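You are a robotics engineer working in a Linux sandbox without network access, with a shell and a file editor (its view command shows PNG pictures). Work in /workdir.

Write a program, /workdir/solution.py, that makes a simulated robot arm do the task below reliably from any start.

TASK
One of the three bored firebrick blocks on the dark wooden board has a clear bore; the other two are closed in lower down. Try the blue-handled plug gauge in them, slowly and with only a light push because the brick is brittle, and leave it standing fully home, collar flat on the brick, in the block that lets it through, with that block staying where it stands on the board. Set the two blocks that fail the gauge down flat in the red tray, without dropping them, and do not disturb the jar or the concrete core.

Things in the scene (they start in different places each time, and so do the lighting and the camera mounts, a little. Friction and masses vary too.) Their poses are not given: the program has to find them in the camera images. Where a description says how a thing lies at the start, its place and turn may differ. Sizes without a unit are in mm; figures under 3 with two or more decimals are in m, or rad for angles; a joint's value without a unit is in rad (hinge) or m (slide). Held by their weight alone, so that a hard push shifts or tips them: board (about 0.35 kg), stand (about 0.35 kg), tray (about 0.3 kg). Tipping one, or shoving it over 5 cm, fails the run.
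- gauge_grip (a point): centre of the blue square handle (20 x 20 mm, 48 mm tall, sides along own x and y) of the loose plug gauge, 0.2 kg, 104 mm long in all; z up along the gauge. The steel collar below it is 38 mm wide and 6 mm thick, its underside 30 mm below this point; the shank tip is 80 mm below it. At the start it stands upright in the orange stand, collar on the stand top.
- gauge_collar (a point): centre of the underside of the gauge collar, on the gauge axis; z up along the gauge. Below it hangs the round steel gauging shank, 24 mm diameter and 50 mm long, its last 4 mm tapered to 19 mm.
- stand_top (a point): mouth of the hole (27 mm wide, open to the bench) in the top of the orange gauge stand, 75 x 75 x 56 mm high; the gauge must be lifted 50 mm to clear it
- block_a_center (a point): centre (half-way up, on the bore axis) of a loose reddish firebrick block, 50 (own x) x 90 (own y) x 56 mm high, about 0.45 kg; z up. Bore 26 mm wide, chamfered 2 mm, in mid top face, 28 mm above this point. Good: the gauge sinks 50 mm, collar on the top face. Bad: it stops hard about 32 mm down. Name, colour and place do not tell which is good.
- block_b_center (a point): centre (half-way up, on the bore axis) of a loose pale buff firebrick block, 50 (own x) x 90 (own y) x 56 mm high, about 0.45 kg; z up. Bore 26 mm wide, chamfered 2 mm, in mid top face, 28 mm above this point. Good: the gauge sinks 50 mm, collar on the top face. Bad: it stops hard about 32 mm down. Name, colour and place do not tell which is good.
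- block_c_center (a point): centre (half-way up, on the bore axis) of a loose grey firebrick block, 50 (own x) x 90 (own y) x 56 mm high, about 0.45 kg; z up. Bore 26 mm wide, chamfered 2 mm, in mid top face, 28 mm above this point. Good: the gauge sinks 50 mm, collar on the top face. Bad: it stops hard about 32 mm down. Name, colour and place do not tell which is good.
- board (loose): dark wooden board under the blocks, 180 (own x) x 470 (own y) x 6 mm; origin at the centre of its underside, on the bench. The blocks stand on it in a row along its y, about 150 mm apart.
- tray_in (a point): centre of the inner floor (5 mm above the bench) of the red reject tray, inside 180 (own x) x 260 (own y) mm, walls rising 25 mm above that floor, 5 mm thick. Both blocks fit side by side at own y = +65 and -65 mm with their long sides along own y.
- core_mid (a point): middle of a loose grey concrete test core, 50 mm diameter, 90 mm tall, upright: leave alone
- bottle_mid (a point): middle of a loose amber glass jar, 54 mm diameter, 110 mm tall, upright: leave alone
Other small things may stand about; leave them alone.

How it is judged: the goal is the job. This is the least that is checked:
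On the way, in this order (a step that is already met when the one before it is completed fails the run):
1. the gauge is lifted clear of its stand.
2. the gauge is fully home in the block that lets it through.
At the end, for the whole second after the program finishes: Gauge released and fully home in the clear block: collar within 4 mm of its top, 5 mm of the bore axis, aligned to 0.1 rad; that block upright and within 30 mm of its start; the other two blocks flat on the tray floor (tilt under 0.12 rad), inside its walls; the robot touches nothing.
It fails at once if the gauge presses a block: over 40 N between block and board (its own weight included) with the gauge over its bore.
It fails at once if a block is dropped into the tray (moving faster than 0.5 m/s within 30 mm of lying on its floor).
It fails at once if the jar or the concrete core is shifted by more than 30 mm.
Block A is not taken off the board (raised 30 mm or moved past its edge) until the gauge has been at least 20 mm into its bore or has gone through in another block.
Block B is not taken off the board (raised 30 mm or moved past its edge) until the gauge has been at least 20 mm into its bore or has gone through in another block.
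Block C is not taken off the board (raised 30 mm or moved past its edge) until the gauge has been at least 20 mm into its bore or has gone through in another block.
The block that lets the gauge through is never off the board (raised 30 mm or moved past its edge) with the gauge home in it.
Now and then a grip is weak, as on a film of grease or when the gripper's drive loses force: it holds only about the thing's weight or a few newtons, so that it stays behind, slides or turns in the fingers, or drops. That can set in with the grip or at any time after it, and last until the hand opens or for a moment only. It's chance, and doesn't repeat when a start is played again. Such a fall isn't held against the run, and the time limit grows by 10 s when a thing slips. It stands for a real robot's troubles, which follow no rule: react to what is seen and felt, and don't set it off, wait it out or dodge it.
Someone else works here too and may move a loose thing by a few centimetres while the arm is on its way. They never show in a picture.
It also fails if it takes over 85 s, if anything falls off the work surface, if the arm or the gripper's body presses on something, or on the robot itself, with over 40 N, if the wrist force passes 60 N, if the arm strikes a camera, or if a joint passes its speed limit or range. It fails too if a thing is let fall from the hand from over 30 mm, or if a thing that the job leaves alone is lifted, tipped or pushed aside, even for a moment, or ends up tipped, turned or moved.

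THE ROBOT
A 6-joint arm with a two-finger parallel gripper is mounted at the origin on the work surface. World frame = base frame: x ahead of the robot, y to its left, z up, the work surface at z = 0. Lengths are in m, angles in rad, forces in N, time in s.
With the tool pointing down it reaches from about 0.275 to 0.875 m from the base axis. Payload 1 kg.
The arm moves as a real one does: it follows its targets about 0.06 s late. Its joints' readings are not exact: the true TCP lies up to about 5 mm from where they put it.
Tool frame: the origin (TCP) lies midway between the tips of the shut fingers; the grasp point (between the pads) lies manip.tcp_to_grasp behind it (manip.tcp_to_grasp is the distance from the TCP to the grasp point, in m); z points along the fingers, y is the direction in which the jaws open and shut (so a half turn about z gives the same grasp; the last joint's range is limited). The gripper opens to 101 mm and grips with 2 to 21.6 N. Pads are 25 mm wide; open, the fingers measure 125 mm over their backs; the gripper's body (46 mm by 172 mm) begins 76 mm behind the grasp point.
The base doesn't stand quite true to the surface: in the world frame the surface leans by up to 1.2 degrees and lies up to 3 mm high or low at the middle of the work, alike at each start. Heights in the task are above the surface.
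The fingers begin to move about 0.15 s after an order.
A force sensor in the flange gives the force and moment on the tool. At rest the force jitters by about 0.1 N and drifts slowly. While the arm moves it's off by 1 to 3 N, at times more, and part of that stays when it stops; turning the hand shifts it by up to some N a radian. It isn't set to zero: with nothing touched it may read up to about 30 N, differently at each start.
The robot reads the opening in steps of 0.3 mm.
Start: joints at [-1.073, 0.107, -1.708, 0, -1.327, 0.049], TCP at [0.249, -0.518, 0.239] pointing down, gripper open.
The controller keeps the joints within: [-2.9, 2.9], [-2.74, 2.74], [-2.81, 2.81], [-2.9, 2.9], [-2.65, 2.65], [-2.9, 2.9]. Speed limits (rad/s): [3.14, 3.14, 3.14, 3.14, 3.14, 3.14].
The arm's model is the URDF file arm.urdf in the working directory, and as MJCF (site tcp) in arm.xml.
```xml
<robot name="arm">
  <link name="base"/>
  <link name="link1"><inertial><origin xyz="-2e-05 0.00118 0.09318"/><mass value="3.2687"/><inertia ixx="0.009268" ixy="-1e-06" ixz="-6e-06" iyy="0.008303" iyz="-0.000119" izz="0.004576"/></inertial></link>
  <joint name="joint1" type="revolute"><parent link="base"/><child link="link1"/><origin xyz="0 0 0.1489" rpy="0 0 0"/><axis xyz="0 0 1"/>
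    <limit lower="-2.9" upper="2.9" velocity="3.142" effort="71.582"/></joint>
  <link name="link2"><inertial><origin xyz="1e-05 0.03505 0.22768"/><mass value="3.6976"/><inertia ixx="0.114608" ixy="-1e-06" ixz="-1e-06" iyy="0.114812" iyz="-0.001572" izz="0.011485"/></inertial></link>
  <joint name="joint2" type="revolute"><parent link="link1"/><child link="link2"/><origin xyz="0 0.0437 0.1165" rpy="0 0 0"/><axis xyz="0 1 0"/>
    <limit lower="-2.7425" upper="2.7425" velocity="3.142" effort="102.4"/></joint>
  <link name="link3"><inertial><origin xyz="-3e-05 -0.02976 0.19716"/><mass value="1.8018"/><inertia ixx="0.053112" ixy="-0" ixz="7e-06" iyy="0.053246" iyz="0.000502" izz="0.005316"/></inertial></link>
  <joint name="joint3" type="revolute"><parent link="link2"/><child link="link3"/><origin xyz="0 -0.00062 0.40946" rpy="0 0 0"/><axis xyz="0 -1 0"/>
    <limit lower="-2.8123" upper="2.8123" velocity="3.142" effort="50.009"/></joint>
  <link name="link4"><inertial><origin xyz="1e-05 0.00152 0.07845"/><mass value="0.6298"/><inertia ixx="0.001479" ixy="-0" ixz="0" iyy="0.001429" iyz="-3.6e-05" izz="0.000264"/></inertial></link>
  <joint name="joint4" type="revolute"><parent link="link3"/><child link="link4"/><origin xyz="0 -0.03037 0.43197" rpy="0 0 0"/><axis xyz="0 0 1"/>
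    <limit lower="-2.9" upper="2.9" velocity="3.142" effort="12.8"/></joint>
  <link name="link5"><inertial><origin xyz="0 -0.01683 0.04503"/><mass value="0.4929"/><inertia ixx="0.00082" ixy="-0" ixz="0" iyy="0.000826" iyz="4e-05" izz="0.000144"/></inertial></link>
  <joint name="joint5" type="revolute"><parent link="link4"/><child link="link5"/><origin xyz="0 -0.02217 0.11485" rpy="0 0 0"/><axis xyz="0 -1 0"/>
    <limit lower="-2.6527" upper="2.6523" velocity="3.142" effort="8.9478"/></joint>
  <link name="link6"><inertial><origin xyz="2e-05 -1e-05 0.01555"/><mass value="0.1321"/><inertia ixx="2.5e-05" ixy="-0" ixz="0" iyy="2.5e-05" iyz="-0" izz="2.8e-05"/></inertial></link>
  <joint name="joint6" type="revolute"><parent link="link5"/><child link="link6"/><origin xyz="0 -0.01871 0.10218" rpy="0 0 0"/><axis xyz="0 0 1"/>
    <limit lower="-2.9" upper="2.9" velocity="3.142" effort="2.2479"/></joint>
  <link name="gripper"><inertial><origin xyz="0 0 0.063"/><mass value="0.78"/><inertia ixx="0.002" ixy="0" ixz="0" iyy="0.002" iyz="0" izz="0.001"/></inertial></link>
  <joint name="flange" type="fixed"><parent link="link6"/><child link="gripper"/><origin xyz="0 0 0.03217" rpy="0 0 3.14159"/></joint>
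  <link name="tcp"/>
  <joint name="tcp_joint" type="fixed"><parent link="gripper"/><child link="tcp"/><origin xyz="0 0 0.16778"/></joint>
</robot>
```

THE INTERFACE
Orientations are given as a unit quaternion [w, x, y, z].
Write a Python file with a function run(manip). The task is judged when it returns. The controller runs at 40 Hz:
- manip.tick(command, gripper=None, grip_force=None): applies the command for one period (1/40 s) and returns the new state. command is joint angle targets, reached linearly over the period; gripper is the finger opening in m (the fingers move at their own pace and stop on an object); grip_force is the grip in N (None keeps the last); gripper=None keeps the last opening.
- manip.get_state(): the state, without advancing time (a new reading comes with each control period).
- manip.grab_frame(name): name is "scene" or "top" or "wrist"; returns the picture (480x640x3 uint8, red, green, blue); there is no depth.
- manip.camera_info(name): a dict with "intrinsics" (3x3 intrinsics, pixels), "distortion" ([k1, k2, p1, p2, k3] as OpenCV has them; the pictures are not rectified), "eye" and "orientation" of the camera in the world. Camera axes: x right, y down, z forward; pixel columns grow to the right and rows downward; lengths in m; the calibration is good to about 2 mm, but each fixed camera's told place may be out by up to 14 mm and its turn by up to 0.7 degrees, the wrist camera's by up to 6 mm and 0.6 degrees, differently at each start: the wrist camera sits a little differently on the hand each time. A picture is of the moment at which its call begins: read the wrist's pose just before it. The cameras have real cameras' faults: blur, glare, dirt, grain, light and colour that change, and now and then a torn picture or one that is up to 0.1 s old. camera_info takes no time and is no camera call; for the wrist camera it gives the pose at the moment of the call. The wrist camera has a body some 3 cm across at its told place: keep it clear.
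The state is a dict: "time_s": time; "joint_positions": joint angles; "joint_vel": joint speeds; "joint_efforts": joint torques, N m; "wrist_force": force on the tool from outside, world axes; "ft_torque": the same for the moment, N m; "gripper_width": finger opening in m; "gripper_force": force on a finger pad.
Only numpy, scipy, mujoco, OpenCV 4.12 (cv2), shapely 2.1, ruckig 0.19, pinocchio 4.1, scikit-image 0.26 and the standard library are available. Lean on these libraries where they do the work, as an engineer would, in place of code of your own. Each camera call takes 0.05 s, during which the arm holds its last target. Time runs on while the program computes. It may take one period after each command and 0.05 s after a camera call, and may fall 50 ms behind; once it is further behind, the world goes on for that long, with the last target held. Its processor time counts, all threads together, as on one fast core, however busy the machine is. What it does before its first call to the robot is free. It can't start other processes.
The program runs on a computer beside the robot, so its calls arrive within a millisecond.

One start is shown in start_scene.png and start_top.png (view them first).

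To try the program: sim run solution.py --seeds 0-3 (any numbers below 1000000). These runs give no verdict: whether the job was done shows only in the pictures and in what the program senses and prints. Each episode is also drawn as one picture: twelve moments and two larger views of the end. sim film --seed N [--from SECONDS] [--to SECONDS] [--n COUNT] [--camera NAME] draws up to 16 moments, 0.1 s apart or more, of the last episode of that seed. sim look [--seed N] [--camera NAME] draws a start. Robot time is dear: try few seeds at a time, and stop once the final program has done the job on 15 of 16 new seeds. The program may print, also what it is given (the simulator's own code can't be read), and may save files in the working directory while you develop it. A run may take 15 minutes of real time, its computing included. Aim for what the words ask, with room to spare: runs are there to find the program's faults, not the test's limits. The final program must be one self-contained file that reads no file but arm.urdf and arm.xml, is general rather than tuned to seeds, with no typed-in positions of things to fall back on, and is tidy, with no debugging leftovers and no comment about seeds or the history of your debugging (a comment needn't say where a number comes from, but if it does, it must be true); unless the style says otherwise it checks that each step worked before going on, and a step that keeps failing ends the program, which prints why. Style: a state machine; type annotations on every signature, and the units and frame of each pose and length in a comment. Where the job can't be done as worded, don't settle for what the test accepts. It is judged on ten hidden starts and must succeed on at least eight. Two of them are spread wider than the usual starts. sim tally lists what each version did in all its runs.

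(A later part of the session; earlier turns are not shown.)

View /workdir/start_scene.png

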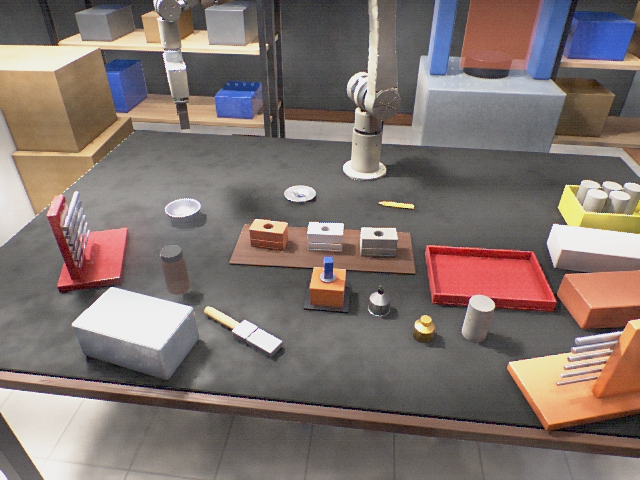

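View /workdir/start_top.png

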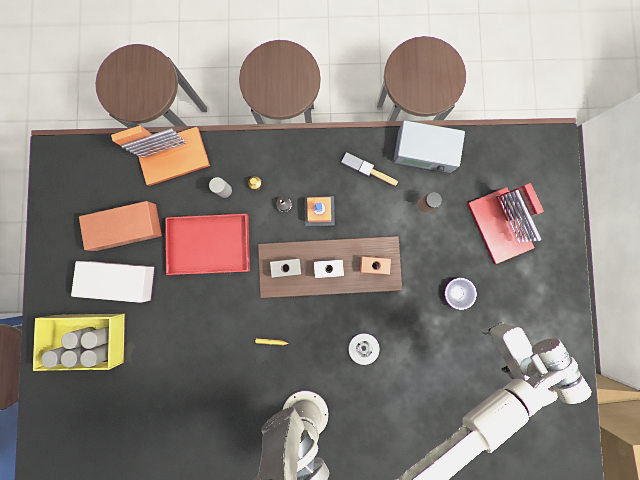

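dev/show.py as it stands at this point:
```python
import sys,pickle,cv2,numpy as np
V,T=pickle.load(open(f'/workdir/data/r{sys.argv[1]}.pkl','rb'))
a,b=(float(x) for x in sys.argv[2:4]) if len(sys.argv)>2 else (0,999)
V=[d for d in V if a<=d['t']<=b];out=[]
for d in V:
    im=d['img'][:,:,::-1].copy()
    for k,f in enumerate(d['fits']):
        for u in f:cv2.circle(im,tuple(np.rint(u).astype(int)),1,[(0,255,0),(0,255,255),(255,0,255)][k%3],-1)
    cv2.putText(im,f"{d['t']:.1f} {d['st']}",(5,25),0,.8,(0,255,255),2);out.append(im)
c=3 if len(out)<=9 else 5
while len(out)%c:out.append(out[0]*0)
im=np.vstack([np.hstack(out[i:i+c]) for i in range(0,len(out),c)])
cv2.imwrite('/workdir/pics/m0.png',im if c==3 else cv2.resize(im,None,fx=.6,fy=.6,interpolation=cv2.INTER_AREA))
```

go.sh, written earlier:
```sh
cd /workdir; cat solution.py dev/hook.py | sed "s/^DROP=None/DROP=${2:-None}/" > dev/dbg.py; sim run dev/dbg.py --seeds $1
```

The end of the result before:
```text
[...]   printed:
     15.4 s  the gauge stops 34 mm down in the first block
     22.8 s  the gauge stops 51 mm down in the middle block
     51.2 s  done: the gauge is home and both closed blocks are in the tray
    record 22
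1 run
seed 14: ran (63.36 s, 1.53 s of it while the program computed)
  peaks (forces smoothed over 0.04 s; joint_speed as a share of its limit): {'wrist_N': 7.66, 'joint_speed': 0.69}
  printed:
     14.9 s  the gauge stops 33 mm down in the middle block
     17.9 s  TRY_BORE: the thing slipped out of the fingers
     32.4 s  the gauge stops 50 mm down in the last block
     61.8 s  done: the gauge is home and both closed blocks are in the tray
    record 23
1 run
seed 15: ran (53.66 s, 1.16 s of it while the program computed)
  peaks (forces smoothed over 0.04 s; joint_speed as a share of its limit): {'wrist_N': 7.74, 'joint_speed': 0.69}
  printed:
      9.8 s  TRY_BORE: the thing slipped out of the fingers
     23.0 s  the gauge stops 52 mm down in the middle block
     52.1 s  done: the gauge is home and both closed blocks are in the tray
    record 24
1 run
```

```bash
cd /workdir; python3 - <<'E'
import ast,re
s=open('solution.py').read();t=ast.parse(s)
for n in ast.walk(t):
    if isinstance(n,ast.FunctionDef):
        if n.returns is None or any(a.annotation is None and a.arg!='self' for a in n.args.args):print('unannotated',n.name)
names={n.name for n in ast.walk(t) if isinstance(n,(ast.FunctionDef,ast.ClassDef))}|{n.id for n in ast.walk(t) if isinstance(n,ast.Name) and isinstance(n.ctx,ast.Store)}|{a.name for n in ast.walk(t) if isinstance(n,ast.ImportFrom) for a in n.names}
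print('used once:',[n for n in names if len(re.findall(r'\b'+n+r'\b',s))<2]);print('seed' in s.lower())
E
md5sum solution.py; sim run solution.py --seeds 300-307 | grep -v drawn
```

```text
used once: ['annotations']
False
0c5ea598d28d85e4dbe61588ccf418b4  solution.py
seed 300: ran (52.98 s, 1.13 s of it while the program computed)
  peaks (forces smoothed over 0.04 s; joint_speed as a share of its limit): {'wrist_N': 6.9, 'joint_speed': 0.69}; upsets: ['tray was moved 15 mm at 30.4 s']
  printed:
     15.2 s  the gauge stops 34 mm down in the first block
     22.7 s  the gauge stops 52 mm down in the middle block
     51.5 s  done: the gauge is home and both closed blocks are in the tray
seed 301: ran (58.85 s, 1.15 s of it while the program computed)
  peaks (forces smoothed over 0.04 s; joint_speed as a share of its limit): {'wrist_N': 7.13, 'joint_speed': 0.69}; upsets: ['tray was moved 23 mm at 37.0 s']
  printed:
     15.2 s  the gauge stops 34 mm down in the first block
     21.7 s  the gauge stops 34 mm down in the middle block
     29.0 s  the gauge stops 50 mm down in the last block
     57.4 s  done: the gauge is home and both closed blocks are in the tray
seed 302: ran (54.55 s, 1.0 s of it while the program computed)
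  peaks (forces smoothed over 0.04 s; joint_speed as a share of its limit): {'wrist_N': 6.59, 'joint_speed': 0.69}; upsets: ['tray was moved 35 mm at 31.7 s']
  printed:
     15.0 s  the gauge stops 33 mm down in the middle block
     22.5 s  the gauge stops 52 mm down in the first block
     53.1 s  done: the gauge is home and both closed blocks are in the tray
seed 303: ran (59.96 s, 1.13 s of it while the program computed)
  peaks (forces smoothed over 0.04 s; joint_speed as a share of its limit): {'wrist_N': 6.55, 'joint_speed': 0.69}
  printed:
     15.2 s  the gauge stops 34 mm down in the first block
     21.7 s  the gauge stops 34 mm down in the middle block
     29.1 s  the gauge stops 51 mm down in the last block
     58.5 s  done: the gauge is home and both closed blocks are in the tray
seed 304: ran (51.32 s, 1.52 s of it while the program computed)
  peaks (forces smoothed over 0.04 s; joint_speed as a share of its limit): {'wrist_N': 8.92, 'joint_speed': 0.69}
  printed:
     15.1 s  the gauge stops 33 mm down in the middle block
     21.5 s  the gauge stops 33 mm down in the last block
     29.5 s  the held thing has moved 8 mm and 0.07 rad in the fingers
     29.5 s  the gauge stops 59 mm down in the first block
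     43.8 s  CHECK_TRAY: the middle block does not lie upright in the tray
     46.1 s  CHECK_TRAY: the middle block does not lie upright in the tray
     48.1 s  CHECK_TRAY: the middle block does not lie upright in the tray
     49.8 s  CHECK_TRAY: the middle block does not lie upright in the tray
     49.8 s  giving up: CHECK_TRAY keeps failing (the middle block does not lie upright in the tray)
seed 305: ran (47.23 s, 0.76 s of it while the program computed)
  peaks (forces smoothed over 0.04 s; joint_speed as a share of its limit): {'wrist_N': 6.62, 'joint_speed': 0.69}; upsets: ['tray was moved 32 mm at 23.6 s']
  printed:
     15.8 s  the gauge stops 50 mm down in the middle block
     45.8 s  done: the gauge is home and both closed blocks are in the tray
seed 306: ran (60.05 s, 1.1 s of it while the program computed)
  peaks (forces smoothed over 0.04 s; joint_speed as a share of its limit): {'wrist_N': 7.18, 'joint_speed': 0.69}; upsets: ['tray was moved 31 mm at 24.5 s']
  printed:
     15.4 s  the gauge stops 34 mm down in the last block
     22.1 s  the gauge stops 34 mm down in the middle block
     29.6 s  the gauge stops 51 mm down in the first block
     58.5 s  done: the gauge is home and both closed blocks are in the tray
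seed 307: ran (46.18 s, 0.98 s of it while the program computed)
  peaks (forces smoothed over 0.04 s; joint_speed as a share of its limit): {'wrist_N': 8.12, 'joint_speed': 0.69}
  printed:
     16.1 s  the gauge stops 52 mm down in the middle block
     44.7 s  done: the gauge is home and both closed blocks are in the tray
8 run
```

```bash
cd /workdir; sh dev/go.sh 304 | grep -v drawn; grep -v best_fit data/r25.log | sed -n '/TRY_BORE/,$p' | tail -62 | head -50; python3 dev/show.py 25 24 47
```

View /workdir/pics/m0.png

```text
seed 304: ran (56.44 s, 1.99 s of it while the program computed)
  peaks (forces smoothed over 0.04 s; joint_speed as a share of its limit): {'wrist_N': 9.32, 'joint_speed': 0.69}
  printed:
     15.1 s  the held thing has moved 5 mm and 0.09 rad in the fingers
     15.1 s  the gauge stops 28 mm down in the middle block
     17.2 s  the gauge stands proud of the middle block
     26.4 s  the gauge stops 32 mm down in the last block
     34.6 s  the gauge stops 51 mm down in the first block
     48.9 s  CHECK_TRAY: the middle block does not lie upright in the tray
     51.3 s  CHECK_TRAY: the middle block does not lie upright in the tray
     53.2 s  CHECK_TRAY: the middle block does not lie upright in the tray
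     54.9 s  CHECK_TRAY: the middle block does not lie upright in the tray
     54.9 s  giving up: CHECK_TRAY keeps failing (the middle block does not lie upright in the tray)
    record 25
1 run
 40.0   ref 0.47 n=58 [ 0.1  0.4 -0. ] [ 0.1 -0.  -0.3]
 40.0   ref 0.32 n=42 [-0.1  0.4  0. ] [ 0.1 -0.   0.2]
 40.0   ref 0.53 n=64 [0.6 0.4 0. ] [0.1 0.  0.4]
 40.0   ref 0.87 n=96 [-0.6 -1.  -0.3] [ 0.2 -0.  -0.2]
 40.0   ref 0.67 n=86 [-0.4 -1.1 -0. ] [ 0.1  0.  -0.1]
 40.0   ref 0.90 n=96 [ 0.7 -0.9 -0.3] [ 0.2 -0.  -0.2]
 40.0   ref 0.41 n=51 [-0.4 -1.1  0. ] [0.1 0.  0.1]
 40.0   ref 0.41 n=64 [ 0.2 -0.9 -0. ] [ 0.1 -0.  -0.7]
 40.0   ref 0.34 n=42 [-0.2 -1.1 -0. ] [ 0.1 -0.   0.1]
 40.0   ref 0.57 n=65 [ 0.6 -1.   0. ] [0.1 0.  0.5]
 40.0   ref 0.70 n=96 [-0.5  1.9 -0.2] [ 0.1 -0.  -0.1]
 40.0   ref 0.50 n=78 [-0.4  1.1 -0. ] [-0.1  0.  -0.4]
 40.0   ref 0.72 n=97 [ 0.8  1.6 -0.2] [ 0.  -0.  -0.5]
 40.0   ref 0.33 n=43 [-0.3  0.5  0. ] [-0.1  0.   0.4]
 40.0   ref 0.34 n=50 [0.  0.6 0.1] [-0.   0.   0.4]
 40.0   ref 0.26 n=35 [-0.2  0.4  0. ] [-0.   0.  -0.5]
 40.0   ref 0.41 n=47 [ 0.6  0.6 -0. ] [-0.   0.   0.4]
 40.9   held 0.91 n=100 [-0.1  0.1 -1.1] [-0.1 -0.   0.1]
 40.9   CARRY_BLOCK
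 43.2   PLACE_BLOCK
 44.4   held 0.91 n=97 [-0.1  0.7 -1.2] [0.4 0.  0. ]
 44.4   sight tray 0.98 n=94 moved 1.6
 46.9   press None h=3.4
 47.4   CHECK_TRAY
 48.9   sight tray 1.00 n=162 moved 0.6
 48.9   sight middle block 0.88 n=106 moved 0.9
 48.9   recess 0.04 mouth 0.17
 48.9   ** CHECK_TRAY: the middle block does not lie upright in the tray
 48.9   FIND_BLOCK
 50.3   search [0.82, 0.74, 0.73, 0.69] [437.8 216.1   2.8] [ 0.7  0.1 -2.5]
 50.3   sight tray 1.00 n=184 moved 0.2
 50.3   search [0.8, 0.47, 0.43, 0.42, 0.41] [436.5 152.1  10. ] [ 1.000e-01 -1.100e+00  1.776e+02]
 50.3   search [0.65, 0.62, 0.6, 0.52, 0.48] [436.5 152.1  10. ] [ 0.7  0.1 -6.5]
 50.3   recess 0.00 mouth 0.10
 50.3   CHECK_TRAY
 51.3   sight tray 1.00 n=171 moved 0.3
 51.3   sight middle block 0.84 n=107 moved 0.6
 51.3   recess 0.00 mouth 0.12
 51.3   ** CHECK_TRAY: the middle block does not lie upright in the tray
 51.3   FIND_BLOCK
 52.4   search [0.81, 0.75, 0.72, 0.7] [438.1 216.1   2.8] [ 0.7  0.1 -2.5]
 52.4   sight tray 1.00 n=184 moved 0.4
 52.4   search [0.79, 0.48, 0.45, 0.42, 0.41] [435.2 151.9  10. ] [ 1.000e-01 -1.100e+00  1.775e+02]
 52.4   search [0.66, 0.64, 0.6, 0.5, 0.49] [435.2 151.9  10. ] [-1.000e-01  1.100e+00 -1.784e+02]
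 52.4   recess 0.00 mouth 0.00
 52.4   CHECK_TRAY
 53.2   sight tray 1.00 n=184 moved 0.4
 53.2   sight middle block 0.82 n=103 moved 1.6
 53.2   recess 0.00 mouth 0.00
 53.2   ** CHECK_TRAY: the middle block does not lie upright in the tray
```

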